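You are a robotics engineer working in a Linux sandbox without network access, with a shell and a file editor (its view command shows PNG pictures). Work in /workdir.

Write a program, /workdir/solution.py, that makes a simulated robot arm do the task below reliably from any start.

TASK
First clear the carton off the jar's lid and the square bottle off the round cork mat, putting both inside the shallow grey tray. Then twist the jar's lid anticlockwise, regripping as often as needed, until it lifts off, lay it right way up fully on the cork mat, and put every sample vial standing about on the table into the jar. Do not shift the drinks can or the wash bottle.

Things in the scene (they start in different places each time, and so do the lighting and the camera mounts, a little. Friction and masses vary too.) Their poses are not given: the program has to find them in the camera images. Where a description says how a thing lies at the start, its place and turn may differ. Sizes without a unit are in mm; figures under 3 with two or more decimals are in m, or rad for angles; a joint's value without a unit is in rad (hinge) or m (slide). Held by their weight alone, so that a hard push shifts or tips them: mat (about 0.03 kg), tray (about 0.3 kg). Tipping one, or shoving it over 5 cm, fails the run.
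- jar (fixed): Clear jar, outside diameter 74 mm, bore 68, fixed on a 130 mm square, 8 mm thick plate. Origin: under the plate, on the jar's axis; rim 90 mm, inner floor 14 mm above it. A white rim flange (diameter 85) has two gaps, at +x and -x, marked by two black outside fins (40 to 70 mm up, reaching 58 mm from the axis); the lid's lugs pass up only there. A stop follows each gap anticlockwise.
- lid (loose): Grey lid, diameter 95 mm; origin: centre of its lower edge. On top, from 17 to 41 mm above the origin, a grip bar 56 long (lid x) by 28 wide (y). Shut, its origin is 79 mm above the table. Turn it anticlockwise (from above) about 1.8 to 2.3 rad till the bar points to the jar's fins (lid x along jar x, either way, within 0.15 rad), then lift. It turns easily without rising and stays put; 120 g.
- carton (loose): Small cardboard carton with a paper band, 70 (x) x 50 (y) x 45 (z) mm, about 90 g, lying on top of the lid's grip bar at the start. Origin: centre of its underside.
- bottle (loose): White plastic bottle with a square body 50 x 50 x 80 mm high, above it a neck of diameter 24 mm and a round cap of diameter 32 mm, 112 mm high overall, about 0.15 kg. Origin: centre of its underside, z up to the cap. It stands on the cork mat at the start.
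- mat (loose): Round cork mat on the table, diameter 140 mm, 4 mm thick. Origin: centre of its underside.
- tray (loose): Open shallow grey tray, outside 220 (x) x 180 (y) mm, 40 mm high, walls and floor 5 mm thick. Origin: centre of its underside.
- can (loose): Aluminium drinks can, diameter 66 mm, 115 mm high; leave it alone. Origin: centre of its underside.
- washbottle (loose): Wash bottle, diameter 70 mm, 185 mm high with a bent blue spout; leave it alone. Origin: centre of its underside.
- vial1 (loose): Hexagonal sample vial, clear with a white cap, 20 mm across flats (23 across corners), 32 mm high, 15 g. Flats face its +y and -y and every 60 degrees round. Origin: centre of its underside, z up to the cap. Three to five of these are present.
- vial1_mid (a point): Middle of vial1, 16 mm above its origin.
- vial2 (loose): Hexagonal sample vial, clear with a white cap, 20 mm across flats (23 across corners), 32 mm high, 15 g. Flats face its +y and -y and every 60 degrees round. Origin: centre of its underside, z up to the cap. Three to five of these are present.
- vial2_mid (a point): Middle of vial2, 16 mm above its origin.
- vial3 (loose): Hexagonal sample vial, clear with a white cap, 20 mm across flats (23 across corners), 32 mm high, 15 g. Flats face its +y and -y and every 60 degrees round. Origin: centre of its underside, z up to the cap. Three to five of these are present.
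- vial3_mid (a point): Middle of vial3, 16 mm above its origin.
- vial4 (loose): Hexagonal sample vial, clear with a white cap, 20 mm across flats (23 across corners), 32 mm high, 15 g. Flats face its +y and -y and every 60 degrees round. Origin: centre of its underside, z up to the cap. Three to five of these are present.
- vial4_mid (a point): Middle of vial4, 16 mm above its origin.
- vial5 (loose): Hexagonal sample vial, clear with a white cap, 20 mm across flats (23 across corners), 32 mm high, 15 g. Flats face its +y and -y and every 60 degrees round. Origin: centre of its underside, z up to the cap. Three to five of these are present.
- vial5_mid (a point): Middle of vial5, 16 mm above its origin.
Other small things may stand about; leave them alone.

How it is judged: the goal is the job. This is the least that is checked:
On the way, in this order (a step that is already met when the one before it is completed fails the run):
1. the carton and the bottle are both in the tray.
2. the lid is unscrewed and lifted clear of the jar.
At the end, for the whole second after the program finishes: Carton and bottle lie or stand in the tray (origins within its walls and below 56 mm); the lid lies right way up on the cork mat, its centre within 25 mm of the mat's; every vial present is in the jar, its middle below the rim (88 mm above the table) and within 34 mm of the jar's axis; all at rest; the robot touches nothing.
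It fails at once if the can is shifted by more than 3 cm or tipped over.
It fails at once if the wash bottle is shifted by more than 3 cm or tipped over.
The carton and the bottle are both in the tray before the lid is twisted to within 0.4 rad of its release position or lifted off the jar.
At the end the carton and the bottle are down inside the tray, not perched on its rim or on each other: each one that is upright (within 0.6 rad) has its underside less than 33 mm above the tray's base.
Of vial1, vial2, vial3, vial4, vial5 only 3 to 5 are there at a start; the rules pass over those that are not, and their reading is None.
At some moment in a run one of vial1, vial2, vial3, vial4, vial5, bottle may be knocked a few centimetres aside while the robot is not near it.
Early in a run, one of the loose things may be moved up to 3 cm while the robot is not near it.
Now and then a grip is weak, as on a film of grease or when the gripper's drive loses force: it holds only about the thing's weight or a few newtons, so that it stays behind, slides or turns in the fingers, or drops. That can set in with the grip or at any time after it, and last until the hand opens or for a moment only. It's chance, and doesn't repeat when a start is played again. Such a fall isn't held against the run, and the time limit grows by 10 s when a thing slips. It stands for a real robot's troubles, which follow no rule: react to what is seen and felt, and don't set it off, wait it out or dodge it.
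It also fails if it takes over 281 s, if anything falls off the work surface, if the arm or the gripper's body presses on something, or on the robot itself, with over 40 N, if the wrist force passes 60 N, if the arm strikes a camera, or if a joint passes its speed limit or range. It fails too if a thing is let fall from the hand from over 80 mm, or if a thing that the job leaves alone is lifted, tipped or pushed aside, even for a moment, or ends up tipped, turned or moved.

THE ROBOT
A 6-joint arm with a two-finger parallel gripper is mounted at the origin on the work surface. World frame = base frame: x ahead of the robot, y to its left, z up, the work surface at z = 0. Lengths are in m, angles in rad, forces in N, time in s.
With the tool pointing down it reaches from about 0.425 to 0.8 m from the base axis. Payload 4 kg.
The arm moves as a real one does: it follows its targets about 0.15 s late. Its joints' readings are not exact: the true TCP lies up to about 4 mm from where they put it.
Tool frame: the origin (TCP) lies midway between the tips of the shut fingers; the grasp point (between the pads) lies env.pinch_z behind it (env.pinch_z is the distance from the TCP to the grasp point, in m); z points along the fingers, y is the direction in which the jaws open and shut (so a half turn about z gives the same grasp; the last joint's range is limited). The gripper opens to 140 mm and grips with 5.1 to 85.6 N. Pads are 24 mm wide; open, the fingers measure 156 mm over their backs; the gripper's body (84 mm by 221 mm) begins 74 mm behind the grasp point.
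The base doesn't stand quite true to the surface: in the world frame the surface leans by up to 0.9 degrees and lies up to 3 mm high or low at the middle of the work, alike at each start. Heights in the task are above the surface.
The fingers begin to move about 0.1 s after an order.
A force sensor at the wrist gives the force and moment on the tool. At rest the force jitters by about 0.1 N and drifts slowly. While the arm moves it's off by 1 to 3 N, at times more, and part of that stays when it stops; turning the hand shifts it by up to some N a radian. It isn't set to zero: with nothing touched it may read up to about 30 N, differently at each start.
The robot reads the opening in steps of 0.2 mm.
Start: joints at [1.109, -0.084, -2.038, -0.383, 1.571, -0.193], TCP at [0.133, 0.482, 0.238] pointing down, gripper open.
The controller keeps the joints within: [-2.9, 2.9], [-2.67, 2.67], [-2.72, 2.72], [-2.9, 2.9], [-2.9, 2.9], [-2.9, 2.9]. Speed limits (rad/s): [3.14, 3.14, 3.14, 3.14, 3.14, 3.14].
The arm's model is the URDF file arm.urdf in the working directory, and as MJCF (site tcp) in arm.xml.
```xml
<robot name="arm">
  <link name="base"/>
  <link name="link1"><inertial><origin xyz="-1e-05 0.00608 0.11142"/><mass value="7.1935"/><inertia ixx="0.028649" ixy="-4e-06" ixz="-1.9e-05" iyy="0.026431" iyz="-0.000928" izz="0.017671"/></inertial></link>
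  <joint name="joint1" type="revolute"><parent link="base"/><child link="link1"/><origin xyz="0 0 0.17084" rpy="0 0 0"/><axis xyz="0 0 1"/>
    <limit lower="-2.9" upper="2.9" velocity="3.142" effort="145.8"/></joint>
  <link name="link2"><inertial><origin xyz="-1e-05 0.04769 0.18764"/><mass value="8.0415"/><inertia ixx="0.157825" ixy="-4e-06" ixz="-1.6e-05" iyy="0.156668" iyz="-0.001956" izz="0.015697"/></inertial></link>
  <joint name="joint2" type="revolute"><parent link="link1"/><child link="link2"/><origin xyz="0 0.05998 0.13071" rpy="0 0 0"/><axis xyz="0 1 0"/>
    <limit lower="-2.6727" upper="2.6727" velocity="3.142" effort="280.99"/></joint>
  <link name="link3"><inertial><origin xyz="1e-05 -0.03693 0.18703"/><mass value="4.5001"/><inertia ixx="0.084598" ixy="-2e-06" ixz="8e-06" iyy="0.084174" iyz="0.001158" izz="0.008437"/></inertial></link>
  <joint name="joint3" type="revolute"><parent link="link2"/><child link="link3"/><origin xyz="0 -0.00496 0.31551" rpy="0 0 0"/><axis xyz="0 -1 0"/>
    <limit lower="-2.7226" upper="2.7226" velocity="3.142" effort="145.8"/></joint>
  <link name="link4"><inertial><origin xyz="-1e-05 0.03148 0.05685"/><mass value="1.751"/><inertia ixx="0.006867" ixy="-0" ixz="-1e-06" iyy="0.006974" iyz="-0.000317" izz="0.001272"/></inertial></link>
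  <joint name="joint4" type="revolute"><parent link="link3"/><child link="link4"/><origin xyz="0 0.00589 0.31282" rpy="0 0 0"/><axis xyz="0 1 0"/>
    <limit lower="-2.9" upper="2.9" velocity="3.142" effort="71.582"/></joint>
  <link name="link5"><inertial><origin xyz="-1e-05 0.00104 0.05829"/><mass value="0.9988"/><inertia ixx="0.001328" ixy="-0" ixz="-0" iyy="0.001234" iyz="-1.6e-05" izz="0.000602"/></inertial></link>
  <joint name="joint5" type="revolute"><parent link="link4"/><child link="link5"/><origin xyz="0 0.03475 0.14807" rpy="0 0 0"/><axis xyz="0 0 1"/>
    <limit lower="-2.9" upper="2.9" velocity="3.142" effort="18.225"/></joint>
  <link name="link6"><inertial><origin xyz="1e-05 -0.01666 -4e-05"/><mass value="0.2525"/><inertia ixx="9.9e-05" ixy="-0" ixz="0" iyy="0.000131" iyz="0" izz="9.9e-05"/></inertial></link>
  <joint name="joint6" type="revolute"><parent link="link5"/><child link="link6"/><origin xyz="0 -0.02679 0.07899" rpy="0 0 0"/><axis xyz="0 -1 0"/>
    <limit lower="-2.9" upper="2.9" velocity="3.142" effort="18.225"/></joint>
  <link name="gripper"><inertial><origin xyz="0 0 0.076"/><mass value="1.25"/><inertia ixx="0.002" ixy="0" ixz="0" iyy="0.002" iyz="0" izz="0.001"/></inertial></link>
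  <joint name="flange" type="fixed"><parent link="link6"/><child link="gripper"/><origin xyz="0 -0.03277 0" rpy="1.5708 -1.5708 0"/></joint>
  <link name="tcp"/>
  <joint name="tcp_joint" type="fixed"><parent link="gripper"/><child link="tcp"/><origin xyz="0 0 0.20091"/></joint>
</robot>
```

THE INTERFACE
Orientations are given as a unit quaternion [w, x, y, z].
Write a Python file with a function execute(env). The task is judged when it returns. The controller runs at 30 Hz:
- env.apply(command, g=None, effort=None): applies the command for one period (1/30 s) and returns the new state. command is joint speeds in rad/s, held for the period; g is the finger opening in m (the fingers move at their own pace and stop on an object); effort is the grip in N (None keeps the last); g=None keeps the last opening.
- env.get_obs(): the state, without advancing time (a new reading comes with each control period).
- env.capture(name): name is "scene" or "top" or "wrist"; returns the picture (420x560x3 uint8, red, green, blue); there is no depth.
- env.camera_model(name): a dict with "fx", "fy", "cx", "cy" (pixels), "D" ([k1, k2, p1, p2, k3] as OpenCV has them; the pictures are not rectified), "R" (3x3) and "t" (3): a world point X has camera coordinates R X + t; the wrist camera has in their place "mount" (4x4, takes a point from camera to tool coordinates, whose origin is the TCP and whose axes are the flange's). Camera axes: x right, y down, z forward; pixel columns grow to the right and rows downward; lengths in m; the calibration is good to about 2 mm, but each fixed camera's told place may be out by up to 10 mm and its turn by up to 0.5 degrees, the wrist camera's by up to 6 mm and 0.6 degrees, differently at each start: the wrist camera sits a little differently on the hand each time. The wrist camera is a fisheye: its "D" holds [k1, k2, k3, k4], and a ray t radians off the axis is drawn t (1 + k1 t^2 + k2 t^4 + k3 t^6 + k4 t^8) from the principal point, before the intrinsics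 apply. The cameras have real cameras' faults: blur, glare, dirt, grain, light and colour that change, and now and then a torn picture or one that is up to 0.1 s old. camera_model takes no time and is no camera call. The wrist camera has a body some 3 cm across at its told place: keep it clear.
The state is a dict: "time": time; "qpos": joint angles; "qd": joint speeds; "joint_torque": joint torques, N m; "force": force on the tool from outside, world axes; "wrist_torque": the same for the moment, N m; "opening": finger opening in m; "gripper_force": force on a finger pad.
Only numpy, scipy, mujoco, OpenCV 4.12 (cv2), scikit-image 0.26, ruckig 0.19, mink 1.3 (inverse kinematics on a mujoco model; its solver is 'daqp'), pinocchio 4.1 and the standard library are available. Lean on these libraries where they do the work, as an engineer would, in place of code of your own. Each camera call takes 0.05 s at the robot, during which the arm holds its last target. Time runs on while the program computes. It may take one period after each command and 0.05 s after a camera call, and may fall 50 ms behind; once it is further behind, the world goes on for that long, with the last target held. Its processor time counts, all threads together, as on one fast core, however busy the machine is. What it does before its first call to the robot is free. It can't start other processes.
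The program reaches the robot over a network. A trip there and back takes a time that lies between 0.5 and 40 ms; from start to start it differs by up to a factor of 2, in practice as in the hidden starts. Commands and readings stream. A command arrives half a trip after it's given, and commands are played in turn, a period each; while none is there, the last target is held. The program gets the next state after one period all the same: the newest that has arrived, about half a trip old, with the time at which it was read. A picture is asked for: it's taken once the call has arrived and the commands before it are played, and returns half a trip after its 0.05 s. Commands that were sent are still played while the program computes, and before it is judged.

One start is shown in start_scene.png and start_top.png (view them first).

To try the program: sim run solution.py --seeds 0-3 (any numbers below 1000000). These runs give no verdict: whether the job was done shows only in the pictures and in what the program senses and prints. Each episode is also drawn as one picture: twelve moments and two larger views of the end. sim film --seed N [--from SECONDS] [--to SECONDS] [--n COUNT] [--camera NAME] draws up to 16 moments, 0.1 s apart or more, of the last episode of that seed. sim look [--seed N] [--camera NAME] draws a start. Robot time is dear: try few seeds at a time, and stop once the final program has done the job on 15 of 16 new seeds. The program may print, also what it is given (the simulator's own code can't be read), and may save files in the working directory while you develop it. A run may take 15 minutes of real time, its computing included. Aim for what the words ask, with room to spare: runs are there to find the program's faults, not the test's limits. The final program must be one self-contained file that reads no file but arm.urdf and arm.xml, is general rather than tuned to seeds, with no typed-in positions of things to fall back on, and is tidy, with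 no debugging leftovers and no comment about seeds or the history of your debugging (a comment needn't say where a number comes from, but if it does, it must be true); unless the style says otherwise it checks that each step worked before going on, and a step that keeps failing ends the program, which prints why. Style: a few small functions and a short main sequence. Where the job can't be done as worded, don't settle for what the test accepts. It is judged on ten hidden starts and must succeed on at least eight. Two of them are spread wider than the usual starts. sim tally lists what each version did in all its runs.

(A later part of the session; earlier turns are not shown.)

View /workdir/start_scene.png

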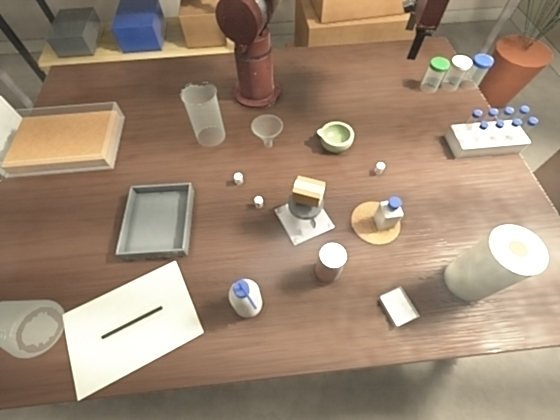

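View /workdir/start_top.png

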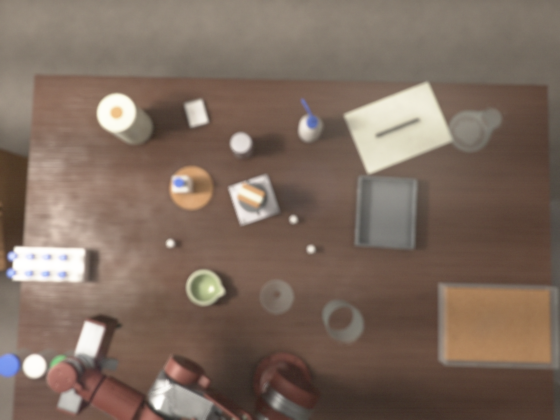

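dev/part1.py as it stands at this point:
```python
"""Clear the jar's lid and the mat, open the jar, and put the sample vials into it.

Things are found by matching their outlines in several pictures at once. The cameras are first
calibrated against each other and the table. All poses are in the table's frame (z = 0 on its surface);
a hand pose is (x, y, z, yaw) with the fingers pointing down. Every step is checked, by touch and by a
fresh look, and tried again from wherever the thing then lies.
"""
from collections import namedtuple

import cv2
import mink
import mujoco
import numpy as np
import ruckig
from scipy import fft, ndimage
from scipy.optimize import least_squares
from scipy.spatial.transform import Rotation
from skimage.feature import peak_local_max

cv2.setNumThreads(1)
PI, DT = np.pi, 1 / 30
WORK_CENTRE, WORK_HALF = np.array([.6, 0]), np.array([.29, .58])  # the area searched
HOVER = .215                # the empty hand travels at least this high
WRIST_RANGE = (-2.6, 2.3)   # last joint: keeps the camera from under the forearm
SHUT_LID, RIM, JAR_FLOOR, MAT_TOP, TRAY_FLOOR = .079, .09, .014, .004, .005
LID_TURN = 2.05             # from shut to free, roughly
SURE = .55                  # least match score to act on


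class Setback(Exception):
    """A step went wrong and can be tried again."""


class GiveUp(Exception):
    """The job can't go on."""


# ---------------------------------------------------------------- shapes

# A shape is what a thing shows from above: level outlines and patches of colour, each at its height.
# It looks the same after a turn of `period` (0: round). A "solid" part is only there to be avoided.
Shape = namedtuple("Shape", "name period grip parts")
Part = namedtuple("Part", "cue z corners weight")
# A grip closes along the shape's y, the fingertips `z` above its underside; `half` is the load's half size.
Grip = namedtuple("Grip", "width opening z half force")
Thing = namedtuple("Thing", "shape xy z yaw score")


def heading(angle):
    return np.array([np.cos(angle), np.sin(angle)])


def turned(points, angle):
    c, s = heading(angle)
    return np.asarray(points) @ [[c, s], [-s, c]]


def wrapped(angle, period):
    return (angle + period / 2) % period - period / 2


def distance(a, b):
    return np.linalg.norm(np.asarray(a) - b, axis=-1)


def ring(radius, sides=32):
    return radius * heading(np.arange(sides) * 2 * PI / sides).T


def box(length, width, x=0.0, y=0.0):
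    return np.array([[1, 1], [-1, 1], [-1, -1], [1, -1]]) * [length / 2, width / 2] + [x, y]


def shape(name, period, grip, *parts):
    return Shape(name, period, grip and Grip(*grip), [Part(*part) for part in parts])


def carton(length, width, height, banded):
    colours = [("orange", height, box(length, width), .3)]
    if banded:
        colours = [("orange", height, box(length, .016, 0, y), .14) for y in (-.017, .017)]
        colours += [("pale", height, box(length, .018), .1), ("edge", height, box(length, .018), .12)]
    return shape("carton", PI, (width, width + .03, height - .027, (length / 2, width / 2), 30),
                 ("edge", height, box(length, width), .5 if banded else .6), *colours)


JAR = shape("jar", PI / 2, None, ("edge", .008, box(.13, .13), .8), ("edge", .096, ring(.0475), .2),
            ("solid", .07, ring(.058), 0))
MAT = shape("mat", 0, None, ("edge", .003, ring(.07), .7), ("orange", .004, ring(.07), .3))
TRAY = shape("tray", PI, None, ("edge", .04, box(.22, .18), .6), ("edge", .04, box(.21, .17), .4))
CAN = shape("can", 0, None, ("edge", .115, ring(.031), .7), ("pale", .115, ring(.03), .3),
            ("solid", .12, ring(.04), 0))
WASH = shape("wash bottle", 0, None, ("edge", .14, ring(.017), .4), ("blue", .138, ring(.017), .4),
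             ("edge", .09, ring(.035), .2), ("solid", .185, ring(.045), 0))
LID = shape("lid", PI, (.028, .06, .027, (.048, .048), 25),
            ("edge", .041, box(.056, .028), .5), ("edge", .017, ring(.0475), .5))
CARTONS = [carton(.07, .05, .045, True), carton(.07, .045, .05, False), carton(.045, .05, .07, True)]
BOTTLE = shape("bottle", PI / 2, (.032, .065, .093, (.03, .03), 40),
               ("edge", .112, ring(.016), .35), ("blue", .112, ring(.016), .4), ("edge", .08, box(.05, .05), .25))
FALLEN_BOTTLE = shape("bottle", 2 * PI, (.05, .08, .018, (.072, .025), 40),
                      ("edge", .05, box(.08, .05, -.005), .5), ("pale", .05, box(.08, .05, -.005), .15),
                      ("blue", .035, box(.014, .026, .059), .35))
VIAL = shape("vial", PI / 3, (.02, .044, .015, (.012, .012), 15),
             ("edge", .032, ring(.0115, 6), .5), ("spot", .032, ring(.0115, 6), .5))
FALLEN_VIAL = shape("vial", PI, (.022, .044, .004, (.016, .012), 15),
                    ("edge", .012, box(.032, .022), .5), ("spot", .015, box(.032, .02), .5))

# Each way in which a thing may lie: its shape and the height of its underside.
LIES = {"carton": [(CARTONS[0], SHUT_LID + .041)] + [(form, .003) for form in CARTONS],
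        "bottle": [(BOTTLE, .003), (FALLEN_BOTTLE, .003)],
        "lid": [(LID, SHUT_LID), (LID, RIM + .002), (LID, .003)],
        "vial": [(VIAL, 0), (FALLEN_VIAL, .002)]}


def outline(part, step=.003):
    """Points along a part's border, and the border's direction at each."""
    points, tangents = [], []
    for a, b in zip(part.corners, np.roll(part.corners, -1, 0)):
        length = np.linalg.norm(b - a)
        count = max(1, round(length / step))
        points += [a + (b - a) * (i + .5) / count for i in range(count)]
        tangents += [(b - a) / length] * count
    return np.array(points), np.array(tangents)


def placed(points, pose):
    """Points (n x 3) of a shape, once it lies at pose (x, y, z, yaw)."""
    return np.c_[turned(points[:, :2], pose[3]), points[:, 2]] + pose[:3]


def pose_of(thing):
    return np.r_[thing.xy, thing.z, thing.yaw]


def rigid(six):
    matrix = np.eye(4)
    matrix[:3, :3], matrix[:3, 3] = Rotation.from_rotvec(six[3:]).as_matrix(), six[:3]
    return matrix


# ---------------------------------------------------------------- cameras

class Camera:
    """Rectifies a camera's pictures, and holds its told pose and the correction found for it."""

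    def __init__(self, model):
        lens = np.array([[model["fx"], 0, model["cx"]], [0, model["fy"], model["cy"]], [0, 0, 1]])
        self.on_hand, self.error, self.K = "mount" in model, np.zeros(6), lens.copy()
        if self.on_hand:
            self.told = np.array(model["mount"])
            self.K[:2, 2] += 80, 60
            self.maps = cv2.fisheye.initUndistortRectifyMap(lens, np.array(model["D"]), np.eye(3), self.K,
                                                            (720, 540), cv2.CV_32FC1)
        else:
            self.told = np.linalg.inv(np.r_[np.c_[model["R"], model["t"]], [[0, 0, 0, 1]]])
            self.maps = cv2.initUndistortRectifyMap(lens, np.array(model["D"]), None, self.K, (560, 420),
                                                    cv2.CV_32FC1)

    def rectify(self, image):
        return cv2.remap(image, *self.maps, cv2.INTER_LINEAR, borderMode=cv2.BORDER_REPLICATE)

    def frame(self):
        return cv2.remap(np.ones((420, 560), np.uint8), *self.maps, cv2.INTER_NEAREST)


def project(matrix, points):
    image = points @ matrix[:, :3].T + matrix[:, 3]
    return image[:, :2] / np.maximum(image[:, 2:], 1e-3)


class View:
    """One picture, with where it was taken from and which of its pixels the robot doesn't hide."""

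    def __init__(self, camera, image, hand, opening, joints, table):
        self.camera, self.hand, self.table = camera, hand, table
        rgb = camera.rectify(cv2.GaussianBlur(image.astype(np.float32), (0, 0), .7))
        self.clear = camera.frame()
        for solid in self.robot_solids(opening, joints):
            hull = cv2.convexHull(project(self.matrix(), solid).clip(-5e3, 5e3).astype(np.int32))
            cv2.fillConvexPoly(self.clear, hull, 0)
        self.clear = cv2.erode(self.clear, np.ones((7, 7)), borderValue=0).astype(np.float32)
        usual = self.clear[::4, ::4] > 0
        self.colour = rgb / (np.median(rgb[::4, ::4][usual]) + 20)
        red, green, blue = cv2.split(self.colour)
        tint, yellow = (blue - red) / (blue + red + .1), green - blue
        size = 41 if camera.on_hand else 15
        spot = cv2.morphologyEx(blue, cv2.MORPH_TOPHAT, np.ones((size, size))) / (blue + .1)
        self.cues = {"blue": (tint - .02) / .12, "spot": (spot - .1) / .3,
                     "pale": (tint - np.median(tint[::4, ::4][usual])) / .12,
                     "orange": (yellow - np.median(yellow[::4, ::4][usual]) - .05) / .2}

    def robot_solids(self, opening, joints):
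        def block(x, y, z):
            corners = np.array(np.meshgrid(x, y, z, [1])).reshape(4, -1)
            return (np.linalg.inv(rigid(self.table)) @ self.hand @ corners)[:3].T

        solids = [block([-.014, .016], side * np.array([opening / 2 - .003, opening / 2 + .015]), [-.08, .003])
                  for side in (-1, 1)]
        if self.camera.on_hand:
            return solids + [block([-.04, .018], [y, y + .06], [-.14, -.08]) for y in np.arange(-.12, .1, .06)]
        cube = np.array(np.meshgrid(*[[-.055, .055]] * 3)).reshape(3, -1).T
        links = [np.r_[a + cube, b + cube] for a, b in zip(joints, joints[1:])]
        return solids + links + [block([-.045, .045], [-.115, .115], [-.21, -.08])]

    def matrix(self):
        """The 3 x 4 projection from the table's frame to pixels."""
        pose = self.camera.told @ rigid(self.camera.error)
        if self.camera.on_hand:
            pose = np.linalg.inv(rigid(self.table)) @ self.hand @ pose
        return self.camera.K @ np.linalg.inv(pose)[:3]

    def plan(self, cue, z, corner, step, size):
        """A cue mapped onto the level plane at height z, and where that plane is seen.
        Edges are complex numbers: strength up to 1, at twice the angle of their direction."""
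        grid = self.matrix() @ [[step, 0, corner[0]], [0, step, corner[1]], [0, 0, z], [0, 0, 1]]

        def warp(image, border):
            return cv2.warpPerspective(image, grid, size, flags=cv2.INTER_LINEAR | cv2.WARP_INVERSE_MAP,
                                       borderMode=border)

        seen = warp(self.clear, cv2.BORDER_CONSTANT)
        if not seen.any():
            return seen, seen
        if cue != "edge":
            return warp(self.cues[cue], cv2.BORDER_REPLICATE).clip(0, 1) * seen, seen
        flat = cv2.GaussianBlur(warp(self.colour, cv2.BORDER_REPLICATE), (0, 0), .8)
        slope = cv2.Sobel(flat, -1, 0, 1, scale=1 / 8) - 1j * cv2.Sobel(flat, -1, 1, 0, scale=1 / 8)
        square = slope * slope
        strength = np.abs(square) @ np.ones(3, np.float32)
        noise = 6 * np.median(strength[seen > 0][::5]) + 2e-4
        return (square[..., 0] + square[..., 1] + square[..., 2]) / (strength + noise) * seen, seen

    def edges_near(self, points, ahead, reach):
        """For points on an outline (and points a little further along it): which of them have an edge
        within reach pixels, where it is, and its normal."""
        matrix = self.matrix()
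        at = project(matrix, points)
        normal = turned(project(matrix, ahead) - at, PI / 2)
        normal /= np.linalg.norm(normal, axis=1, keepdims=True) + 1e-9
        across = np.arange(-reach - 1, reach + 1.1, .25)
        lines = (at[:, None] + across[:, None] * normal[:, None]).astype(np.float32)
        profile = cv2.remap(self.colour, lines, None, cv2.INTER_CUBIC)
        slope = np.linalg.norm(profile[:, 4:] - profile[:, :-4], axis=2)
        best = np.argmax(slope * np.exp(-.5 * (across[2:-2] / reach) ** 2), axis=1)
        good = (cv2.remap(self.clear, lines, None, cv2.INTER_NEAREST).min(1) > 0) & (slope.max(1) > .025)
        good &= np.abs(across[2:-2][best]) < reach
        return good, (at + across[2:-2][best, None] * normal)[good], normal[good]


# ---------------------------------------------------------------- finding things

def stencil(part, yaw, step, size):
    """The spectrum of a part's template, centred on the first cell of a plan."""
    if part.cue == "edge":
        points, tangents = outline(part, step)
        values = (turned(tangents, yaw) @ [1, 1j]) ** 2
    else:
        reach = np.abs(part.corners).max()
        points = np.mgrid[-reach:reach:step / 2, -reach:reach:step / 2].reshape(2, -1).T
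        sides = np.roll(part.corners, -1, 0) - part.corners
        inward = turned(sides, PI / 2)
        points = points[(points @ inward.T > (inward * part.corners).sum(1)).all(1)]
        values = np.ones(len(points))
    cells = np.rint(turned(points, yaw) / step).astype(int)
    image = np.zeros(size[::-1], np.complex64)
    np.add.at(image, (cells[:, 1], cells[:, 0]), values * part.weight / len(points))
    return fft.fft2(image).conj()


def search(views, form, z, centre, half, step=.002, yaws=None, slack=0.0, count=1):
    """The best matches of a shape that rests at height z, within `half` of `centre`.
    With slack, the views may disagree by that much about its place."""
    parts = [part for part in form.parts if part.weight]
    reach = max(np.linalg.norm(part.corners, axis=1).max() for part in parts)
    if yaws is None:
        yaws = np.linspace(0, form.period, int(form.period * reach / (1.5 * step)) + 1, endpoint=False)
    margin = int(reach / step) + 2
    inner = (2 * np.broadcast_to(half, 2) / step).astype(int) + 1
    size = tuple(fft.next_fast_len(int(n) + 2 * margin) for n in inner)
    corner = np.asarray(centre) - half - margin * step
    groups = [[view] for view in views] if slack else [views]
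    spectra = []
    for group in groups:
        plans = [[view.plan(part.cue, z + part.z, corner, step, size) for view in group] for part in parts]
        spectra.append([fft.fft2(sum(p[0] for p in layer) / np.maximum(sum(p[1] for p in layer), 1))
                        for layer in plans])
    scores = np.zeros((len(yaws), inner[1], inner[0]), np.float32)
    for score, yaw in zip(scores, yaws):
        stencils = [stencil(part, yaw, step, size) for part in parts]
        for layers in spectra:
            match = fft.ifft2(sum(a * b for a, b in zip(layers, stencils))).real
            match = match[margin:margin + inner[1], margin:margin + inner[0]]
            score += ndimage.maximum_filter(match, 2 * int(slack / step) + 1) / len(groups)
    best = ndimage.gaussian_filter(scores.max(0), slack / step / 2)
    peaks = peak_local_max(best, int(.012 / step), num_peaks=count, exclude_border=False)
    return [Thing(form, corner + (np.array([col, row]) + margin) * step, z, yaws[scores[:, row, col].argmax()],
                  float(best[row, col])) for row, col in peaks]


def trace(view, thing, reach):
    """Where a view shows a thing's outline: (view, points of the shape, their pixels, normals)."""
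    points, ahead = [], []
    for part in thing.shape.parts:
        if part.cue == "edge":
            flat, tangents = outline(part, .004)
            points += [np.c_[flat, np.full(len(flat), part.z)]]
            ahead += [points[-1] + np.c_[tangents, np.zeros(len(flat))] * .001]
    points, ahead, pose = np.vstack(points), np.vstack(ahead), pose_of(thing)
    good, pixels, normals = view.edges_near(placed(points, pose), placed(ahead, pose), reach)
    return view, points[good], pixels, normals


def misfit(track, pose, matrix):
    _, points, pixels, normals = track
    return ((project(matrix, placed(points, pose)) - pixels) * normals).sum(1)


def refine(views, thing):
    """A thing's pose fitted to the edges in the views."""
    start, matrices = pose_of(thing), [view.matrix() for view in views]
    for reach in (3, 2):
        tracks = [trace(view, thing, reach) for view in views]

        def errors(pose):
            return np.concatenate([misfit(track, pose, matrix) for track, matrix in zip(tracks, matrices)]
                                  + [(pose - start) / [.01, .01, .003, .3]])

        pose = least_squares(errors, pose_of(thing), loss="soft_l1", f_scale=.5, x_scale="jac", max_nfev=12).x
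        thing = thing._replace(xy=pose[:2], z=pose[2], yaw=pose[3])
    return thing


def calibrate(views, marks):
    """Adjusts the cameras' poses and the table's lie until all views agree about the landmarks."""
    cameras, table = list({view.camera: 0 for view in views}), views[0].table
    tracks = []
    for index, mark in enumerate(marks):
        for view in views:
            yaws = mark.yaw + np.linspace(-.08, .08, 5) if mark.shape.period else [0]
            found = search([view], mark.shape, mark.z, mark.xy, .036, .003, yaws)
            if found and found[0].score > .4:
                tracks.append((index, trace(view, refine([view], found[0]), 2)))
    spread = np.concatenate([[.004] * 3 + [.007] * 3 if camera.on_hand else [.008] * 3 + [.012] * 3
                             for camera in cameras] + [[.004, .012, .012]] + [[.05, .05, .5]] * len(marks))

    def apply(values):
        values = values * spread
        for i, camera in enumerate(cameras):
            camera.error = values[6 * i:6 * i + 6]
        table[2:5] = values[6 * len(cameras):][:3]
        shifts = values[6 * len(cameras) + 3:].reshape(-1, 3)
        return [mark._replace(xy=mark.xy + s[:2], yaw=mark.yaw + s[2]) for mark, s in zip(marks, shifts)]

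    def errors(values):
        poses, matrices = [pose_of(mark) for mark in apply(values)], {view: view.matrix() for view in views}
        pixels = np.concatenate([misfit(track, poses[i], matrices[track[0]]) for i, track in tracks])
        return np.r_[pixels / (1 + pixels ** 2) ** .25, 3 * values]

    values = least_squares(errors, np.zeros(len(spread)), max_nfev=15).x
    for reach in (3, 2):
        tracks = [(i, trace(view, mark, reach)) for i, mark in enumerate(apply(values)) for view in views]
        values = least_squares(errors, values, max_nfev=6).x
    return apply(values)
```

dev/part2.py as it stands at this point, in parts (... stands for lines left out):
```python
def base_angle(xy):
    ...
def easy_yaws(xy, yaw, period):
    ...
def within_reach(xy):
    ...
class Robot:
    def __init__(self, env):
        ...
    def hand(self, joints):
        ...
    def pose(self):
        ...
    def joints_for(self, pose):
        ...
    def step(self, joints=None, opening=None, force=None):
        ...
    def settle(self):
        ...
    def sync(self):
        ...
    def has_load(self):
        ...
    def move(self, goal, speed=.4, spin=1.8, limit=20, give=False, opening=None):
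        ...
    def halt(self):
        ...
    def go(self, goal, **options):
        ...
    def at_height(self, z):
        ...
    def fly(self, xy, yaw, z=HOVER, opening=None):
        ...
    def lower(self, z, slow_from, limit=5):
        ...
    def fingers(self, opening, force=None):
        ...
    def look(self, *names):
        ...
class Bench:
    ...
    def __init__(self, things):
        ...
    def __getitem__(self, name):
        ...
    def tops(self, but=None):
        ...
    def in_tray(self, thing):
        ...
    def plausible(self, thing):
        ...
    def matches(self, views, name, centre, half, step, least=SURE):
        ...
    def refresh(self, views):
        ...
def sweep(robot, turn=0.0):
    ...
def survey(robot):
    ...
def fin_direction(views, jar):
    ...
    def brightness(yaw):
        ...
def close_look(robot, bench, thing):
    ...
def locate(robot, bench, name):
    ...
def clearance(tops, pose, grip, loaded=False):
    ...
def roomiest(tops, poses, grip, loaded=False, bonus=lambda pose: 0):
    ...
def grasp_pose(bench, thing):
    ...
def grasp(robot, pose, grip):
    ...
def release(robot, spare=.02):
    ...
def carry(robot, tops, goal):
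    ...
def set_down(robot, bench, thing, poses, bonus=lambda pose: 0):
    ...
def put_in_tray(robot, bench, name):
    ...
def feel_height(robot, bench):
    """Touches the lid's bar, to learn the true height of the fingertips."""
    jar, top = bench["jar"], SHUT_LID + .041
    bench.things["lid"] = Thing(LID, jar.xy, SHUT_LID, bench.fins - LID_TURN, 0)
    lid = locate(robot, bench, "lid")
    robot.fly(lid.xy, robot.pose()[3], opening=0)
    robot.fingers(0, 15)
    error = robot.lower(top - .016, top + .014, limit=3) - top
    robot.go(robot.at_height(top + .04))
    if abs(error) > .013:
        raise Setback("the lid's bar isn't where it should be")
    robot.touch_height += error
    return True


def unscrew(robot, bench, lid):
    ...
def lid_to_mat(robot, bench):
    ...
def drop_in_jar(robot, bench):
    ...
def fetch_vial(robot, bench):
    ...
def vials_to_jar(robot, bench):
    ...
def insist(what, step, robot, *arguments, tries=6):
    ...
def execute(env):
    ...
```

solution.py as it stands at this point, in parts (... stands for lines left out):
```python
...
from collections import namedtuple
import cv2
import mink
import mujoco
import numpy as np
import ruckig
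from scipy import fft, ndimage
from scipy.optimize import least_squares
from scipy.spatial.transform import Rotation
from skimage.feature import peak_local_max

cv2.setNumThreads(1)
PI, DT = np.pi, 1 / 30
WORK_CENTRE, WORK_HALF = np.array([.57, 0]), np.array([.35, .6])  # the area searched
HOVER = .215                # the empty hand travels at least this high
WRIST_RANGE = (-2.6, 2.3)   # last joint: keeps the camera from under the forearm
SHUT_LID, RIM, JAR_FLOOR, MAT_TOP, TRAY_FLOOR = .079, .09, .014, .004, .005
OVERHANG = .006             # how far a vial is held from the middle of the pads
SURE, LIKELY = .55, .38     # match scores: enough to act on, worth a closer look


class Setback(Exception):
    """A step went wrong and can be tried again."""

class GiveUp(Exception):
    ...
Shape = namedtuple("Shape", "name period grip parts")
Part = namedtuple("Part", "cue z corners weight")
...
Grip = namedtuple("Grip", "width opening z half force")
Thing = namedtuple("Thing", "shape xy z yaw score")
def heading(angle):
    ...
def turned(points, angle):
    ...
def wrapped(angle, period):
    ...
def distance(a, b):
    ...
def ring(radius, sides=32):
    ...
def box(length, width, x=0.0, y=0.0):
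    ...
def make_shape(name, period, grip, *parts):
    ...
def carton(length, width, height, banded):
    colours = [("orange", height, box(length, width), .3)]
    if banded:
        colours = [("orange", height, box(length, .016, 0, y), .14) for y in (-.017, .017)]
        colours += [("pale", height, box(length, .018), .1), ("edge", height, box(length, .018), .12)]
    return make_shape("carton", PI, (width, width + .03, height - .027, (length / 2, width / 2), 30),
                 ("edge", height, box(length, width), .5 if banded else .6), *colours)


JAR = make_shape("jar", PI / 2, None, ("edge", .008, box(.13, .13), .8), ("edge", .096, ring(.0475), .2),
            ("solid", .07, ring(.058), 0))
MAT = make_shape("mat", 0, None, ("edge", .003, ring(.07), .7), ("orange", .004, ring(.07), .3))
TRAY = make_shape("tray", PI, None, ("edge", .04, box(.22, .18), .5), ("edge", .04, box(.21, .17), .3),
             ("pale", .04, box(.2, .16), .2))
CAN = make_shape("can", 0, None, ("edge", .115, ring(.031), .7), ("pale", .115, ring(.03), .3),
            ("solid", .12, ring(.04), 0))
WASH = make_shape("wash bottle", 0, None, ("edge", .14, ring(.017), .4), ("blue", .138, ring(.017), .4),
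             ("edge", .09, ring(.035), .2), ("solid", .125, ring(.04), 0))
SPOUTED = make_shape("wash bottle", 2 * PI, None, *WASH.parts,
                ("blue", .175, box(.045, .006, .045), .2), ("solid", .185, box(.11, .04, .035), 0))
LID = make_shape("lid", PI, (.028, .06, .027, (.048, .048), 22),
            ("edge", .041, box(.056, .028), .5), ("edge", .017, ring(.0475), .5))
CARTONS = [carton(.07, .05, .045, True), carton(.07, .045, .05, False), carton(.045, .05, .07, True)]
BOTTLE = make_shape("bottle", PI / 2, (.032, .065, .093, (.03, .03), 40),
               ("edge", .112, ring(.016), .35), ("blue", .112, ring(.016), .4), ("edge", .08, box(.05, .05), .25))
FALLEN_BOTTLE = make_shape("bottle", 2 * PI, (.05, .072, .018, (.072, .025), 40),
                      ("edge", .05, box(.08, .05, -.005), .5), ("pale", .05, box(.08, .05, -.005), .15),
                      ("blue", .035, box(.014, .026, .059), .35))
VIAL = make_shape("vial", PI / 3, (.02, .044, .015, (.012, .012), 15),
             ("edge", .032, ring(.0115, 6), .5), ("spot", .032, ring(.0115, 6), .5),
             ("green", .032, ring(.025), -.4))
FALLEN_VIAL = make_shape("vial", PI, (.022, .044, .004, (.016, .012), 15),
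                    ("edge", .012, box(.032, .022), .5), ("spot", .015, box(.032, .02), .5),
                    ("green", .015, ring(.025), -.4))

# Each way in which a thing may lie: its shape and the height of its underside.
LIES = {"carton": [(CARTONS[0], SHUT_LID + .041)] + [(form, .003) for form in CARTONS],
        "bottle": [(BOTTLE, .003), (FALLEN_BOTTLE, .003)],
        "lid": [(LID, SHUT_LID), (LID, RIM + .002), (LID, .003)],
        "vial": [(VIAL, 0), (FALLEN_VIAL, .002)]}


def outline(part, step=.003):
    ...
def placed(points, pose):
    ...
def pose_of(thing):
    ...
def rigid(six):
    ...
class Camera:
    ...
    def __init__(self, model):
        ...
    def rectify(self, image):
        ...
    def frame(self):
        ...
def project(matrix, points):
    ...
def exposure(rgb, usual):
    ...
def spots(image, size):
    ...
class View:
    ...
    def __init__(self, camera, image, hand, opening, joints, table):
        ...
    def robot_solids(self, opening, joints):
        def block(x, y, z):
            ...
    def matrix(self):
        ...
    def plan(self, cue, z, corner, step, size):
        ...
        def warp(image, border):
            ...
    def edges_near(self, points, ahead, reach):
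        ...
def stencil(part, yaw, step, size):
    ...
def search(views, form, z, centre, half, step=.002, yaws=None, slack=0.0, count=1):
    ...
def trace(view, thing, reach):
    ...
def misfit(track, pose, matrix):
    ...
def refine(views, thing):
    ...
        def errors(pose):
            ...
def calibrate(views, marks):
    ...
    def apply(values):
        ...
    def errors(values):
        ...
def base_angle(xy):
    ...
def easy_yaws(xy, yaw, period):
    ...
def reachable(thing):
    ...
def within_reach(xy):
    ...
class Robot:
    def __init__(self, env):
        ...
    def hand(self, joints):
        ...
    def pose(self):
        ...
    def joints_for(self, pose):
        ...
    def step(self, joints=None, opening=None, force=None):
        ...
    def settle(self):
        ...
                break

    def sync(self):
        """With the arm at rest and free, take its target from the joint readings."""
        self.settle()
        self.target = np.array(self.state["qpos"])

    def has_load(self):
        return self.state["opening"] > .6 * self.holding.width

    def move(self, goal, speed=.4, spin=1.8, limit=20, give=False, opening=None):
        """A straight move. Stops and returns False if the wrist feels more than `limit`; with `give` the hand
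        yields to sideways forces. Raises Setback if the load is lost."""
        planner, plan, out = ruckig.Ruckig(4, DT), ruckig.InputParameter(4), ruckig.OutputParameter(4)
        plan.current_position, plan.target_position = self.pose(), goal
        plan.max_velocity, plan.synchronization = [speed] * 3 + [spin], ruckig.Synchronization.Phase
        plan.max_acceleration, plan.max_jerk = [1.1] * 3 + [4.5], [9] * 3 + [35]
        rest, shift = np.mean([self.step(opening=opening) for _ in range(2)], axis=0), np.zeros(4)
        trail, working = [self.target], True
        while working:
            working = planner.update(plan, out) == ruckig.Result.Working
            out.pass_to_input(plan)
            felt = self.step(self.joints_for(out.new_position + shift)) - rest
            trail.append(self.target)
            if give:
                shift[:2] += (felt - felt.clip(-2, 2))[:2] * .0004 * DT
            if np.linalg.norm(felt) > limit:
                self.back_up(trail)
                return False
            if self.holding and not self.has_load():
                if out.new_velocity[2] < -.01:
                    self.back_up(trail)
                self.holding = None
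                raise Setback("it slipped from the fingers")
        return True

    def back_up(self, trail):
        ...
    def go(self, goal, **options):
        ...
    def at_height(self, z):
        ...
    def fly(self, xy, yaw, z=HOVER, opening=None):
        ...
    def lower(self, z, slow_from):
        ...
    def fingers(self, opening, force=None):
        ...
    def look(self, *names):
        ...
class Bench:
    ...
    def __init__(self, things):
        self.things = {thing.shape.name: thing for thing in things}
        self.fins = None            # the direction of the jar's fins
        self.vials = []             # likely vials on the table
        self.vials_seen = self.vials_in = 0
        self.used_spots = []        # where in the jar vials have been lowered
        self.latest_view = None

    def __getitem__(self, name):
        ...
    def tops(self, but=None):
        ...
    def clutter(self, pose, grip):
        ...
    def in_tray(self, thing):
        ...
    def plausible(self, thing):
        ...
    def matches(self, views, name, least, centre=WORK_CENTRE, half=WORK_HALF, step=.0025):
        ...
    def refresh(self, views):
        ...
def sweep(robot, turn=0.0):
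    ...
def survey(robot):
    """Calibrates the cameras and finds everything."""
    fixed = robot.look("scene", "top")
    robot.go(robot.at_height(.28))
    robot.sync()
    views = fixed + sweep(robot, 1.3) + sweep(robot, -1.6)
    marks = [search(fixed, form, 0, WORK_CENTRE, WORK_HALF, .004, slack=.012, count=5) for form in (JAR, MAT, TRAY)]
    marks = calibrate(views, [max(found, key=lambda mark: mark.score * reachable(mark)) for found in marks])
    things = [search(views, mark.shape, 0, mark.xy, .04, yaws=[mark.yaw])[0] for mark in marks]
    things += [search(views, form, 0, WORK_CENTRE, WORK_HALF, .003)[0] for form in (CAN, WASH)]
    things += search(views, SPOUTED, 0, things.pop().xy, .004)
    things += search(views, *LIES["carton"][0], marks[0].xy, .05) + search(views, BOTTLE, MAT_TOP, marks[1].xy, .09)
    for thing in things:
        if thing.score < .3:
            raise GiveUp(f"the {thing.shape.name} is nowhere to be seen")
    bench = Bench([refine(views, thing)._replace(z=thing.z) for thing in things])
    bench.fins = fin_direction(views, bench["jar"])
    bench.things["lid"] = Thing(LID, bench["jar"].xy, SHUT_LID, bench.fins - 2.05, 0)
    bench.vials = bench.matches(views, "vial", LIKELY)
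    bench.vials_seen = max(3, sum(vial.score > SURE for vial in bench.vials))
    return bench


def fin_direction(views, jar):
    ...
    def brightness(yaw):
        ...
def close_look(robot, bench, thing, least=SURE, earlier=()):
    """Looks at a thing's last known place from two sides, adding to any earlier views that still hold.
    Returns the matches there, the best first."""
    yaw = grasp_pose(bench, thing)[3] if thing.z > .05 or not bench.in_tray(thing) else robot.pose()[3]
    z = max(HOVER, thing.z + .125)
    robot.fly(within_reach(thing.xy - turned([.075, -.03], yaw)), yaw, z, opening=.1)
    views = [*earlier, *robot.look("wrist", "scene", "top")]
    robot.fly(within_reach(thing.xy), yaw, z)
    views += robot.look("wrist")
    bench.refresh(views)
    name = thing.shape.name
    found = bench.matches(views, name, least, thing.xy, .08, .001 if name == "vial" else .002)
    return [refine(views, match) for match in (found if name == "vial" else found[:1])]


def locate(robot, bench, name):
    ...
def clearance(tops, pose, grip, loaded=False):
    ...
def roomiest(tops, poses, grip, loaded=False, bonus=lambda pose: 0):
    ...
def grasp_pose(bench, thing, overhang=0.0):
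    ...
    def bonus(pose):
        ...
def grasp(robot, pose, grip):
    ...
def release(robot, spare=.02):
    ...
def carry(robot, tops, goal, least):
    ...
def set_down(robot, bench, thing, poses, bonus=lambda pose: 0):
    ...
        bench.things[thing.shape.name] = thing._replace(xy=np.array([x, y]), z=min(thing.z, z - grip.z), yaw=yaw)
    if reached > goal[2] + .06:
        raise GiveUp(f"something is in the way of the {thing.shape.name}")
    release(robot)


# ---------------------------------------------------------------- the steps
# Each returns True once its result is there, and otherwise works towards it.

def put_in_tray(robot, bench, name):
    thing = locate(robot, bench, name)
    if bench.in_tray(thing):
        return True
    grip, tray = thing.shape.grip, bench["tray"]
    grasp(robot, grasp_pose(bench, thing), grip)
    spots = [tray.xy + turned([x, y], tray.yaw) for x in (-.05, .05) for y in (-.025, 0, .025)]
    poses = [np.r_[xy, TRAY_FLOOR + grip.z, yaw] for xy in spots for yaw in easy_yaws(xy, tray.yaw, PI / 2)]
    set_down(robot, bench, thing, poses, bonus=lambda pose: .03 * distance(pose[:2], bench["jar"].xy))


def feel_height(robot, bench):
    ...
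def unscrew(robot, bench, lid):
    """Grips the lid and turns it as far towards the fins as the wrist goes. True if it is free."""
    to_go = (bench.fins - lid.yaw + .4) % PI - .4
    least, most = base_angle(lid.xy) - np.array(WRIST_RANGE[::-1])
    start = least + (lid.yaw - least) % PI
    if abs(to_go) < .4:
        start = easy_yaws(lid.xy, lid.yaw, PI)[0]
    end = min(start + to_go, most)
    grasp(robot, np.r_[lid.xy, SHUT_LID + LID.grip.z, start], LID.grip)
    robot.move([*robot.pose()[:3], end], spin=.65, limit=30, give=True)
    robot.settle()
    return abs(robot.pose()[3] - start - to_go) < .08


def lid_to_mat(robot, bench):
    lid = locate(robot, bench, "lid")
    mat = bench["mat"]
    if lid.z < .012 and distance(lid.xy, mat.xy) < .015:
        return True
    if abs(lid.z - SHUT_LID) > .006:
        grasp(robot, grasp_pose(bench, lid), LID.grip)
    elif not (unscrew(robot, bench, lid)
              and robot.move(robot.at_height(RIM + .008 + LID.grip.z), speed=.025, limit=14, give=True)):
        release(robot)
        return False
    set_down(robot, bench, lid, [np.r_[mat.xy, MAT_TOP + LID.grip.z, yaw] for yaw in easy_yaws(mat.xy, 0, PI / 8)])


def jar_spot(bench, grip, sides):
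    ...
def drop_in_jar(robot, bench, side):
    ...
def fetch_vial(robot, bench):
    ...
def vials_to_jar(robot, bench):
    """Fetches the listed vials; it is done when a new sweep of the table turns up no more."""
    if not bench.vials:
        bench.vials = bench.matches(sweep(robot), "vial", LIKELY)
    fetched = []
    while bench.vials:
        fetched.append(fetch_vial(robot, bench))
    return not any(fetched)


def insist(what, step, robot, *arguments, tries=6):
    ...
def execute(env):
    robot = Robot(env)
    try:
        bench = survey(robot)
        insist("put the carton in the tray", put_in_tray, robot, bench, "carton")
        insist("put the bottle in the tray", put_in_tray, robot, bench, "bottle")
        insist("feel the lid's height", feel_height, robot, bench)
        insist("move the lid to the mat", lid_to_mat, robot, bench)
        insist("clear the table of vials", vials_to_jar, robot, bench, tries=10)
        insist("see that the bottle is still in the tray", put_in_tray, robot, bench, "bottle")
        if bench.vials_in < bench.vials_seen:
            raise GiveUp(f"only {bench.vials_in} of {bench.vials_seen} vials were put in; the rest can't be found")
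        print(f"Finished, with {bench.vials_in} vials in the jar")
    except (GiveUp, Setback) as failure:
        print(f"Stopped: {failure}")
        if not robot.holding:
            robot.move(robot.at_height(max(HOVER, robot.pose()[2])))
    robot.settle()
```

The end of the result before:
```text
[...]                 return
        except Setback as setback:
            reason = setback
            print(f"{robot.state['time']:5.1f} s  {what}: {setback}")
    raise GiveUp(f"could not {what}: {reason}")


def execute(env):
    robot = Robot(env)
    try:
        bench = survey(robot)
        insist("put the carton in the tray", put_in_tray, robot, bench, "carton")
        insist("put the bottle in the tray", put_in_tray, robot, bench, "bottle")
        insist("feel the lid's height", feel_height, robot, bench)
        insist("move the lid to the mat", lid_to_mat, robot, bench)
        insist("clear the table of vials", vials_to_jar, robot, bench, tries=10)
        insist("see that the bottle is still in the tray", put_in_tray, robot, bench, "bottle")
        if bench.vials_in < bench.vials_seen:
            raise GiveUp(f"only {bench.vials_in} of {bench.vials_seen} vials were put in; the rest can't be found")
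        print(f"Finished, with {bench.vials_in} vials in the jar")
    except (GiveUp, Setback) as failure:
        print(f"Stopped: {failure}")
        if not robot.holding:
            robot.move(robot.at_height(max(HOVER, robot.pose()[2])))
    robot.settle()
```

```bash
cd /workdir; python - <<'E'
s=open('solution.py').read()
def R(a,b):
    global s
    assert s.count(a)==1,(s.count(a),a);s=s.replace(a,b)
a=s.index('    return make_shape("carton"');b=s.index("# Each way in which")
s=s[:a]+'''    return make_shape("carton", PI, (width, width + .03, height - .027, (length / 2, width / 2), 30),
                      ("edge", height, box(length, width), .5 if banded else .6), *colours)


JAR = make_shape("jar", PI / 2, None,
                 ("edge", .008, box(.13, .13), .8), ("edge", .096, ring(.0475), .2), ("solid", .07, ring(.058), 0))
MAT = make_shape("mat", 0, None, ("edge", .003, ring(.07), .7), ("orange", .004, ring(.07), .3))
TRAY = make_shape("tray", PI, None, ("edge", .04, box(.22, .18), .5), ("edge", .04, box(.21, .17), .3),
                  ("pale", .04, box(.2, .16), .2))
CAN = make_shape("can", 0, None,
                 ("edge", .115, ring(.031), .7), ("pale", .115, ring(.03), .3), ("solid", .12, ring(.04), 0))
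WASH = make_shape("wash bottle", 0, None, ("edge", .14, ring(.017), .4), ("blue", .138, ring(.017), .4),
                  ("edge", .09, ring(.035), .2), ("solid", .125, ring(.04), 0))
SPOUTED = make_shape("wash bottle", 2 * PI, None, *WASH.parts,
                     ("blue", .175, box(.045, .006, .045), .2), ("solid", .185, box(.11, .04, .035), 0))
LID = make_shape("lid", PI, (.028, .06, .027, (.048, .048), 22),
                 ("edge", .041, box(.056, .028), .5), ("edge", .017, ring(.0475), .5))
CARTONS = [carton(.07, .05, .045, True), carton(.07, .045, .05, False), carton(.045, .05, .07, True)]
BOTTLE = make_shape("bottle", PI / 2, (.032, .065, .093, (.03, .03), 40), ("edge", .112, ring(.016), .35),
                    ("blue", .112, ring(.016), .4), ("edge", .08, box(.05, .05), .25))
FALLEN_BOTTLE = make_shape("bottle", 2 * PI, (.05, .072, .018, (.072, .025), 40),
                           ("edge", .05, box(.08, .05, -.005), .5), ("pale", .05, box(.08, .05, -.005), .15),
                           ("blue", .035, box(.014, .026, .059), .35))
VIAL = make_shape("vial", PI / 3, (.02, .044, .015, (.012, .012), 15), ("edge", .032, ring(.0115, 6), .5),
                  ("spot", .032, ring(.0115, 6), .5), ("green", .032, ring(.025), -.4))
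FALLEN_VIAL = make_shape("vial", PI, (.022, .044, .004, (.016, .012), 15), ("edge", .012, box(.032, .022), .5),
                         ("spot", .015, box(.032, .02), .5), ("green", .015, ring(.025), -.4))

'''+s[b:]
R("LID_TURN" if 0 else "OVERHANG = .006 ","LID_TURN = 2.05             # from shut to free, roughly\nOVERHANG = .006 ")
R("bench.fins - 2.05","bench.fins - LID_TURN")
R('''    things += [search(views, form, 0, WORK_CENTRE, WORK_HALF, .003)[0] for form in (CAN, WASH)]
    things += search(views, SPOUTED, 0, things.pop().xy, .004)
''','''    can, wash = (search(views, form, 0, WORK_CENTRE, WORK_HALF, .003)[0] for form in (CAN, WASH))
    things += [can, *search(views, SPOUTED, 0, wash.xy, .004)]
''')
R('''    yaw = grasp_pose(bench, thing)[3] if thing.z > .05 or not bench.in_tray(thing) else robot.pose()[3]
    z = max(HOVER, thing.z + .125)
''','''    yaw, z = grasp_pose(bench, thing)[3], max(HOVER, thing.z + .125)
''')
R('''        self.latest_view = None
''','''        self.latest_view = None     # from the wrist
''')
R('''    bench.fins = fin''','''    bench.latest_view = views[-3]
    bench.fins = fin''')
R("    def has_load(self):\n        return self.state[\"opening\"] > .6 * self.holding.width\n\n","")
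R("if self.holding and not self.has_load():",'if self.holding and self.state["opening"] < .6 * self.holding.width:')
R('''    grasp(robot, np.r_[lid.xy, SHUT_LID''','''    grasp(robot, np.r_[(lid.xy + bench["jar"].xy) / 2, SHUT_LID''')
R("    if abs(lid.z - SHUT_LID) > .006:",'    if distance(lid.xy, bench["jar"].xy) > .01:')
R('''    if not bench.vials:
        bench.vials = bench.matches(sweep(robot), "vial", LIKELY)
''','''    fresh = not bench.vials
    if fresh:
        bench.vials = bench.matches(sweep(robot), "vial", LIKELY)
''')
R("return not any(fetched)","return fresh and not any(fetched)")
R('''            raise GiveUp(f"only {bench.vials_in} of {bench.vials_seen} vials were put in; the rest can't be found")''',
'''            raise GiveUp(f"only {bench.vials_in} of {bench.vials_seen} vials were put in; "
                         "the rest have fallen into the jar or out of sight")''')
R('''def put_in_tray(robot, bench, name):
''','''def put_in_tray(robot, bench, name):
    """Moves the carton or the bottle to a free part of the tray, by choice away from the jar."""
''')
R('''def lid_to_mat(robot, bench):
''','''def lid_to_mat(robot, bench):
    """Takes the lid to the mat: off the jar, with a new grip at each call until it is free, or from where it fell."""
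''')
R('''    set_down(robot, bench, thing, poses, bonus=lambda pose: .03 * distance(pose[:2], bench["jar"].xy))
''','''    set_down(robot, bench, thing, poses, bonus=lambda pose: .03 * distance(pose[:2], bench["jar"].xy))
    return False
''')
R('''for yaw in easy_yaws(mat.xy, 0, PI / 8)])
''','''for yaw in easy_yaws(mat.xy, 0, PI / 8)])
    return False
''')
R('insist("move the lid to the mat", lid_to_mat, robot, bench)','insist("move the lid to the mat", lid_to_mat, robot, bench, tries=8)')
R("# Each returns True once its result is there, and otherwise works towards it.","# A step given to `insist` returns True once its result is there, and otherwise works towards it.")
open('solution.py','w').write(s)
E
awk 'length>120' solution.py; time sim run solution.py --seeds 1001-1004
```

```text
seed 1001: ran (165.34 s, 9.74 s of it while the program computed)
  peaks (forces smoothed over 0.04 s; joint_speed as a share of its limit): {'wrist_N': 14.21, 'joint_speed': 0.63}
  printed:
     35.4 s  done: put the carton in the tray
     53.8 s  done: put the bottle in the tray
     59.6 s  done: feel the lid's height
     79.7 s  done: move the lid to the mat
    160.3 s  done: clear the table of vials
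    163.4 s  done: see that the bottle is still in the tray
    Finished, with 5 vials in the jar
seed 1002: ran (143.72 s, 9.57 s of it while the program computed)
  peaks (forces smoothed over 0.04 s; joint_speed as a share of its limit): {'wrist_N': 15.0, 'joint_speed': 0.75}
  printed:
     35.6 s  done: put the carton in the tray
     51.7 s  done: put the bottle in the tray
     57.3 s  done: feel the lid's height
     87.3 s  done: move the lid to the mat
    138.7 s  done: clear the table of vials
    141.8 s  done: see that the bottle is still in the tray
    Finished, with 3 vials in the jar
seed 1003: ran (152.9 s, 9.46 s of it while the program computed)
  peaks (forces smoothed over 0.04 s; joint_speed as a share of its limit): {'wrist_N': 16.43, 'joint_speed': 0.79}
  printed:
     35.7 s  done: put the carton in the tray
     53.2 s  done: put the bottle in the tray
     58.9 s  done: feel the lid's height
     78.6 s  done: move the lid to the mat
    146.8 s  done: clear the table of vials
    151.0 s  done: see that the bottle is still in the tray
    Finished, with 4 vials in the jar
seed 1004: ran (144.94 s, 9.3 s of it while the program computed)
  peaks (forces smoothed over 0.04 s; joint_speed as a share of its limit): {'wrist_N': 16.19, 'joint_speed': 0.79}
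  printed:
     35.3 s  done: put the carton in the tray
     53.0 s  done: put the bottle in the tray
     58.5 s  done: feel the lid's height
     80.0 s  done: move the lid to the mat
    102.9 s  clear the table of vials: it slipped from the fingers
    139.0 s  done: clear the table of vials
    143.0 s  done: see that the bottle is still in the tray
    Finished, with 3 vials in the jar
seed 1001 drawn, picture: /workdir/pics/film_35_1001.png
seed 1002 drawn, picture: /workdir/pics/film_35_1002.png
seed 1003 drawn, picture: /workdir/pics/film_35_1003.png
seed 1004 drawn, picture: /workdir/pics/film_35_1004.png
4 run

real	3m35.673s
user	0m0.022s
sys	0m0.009s
```

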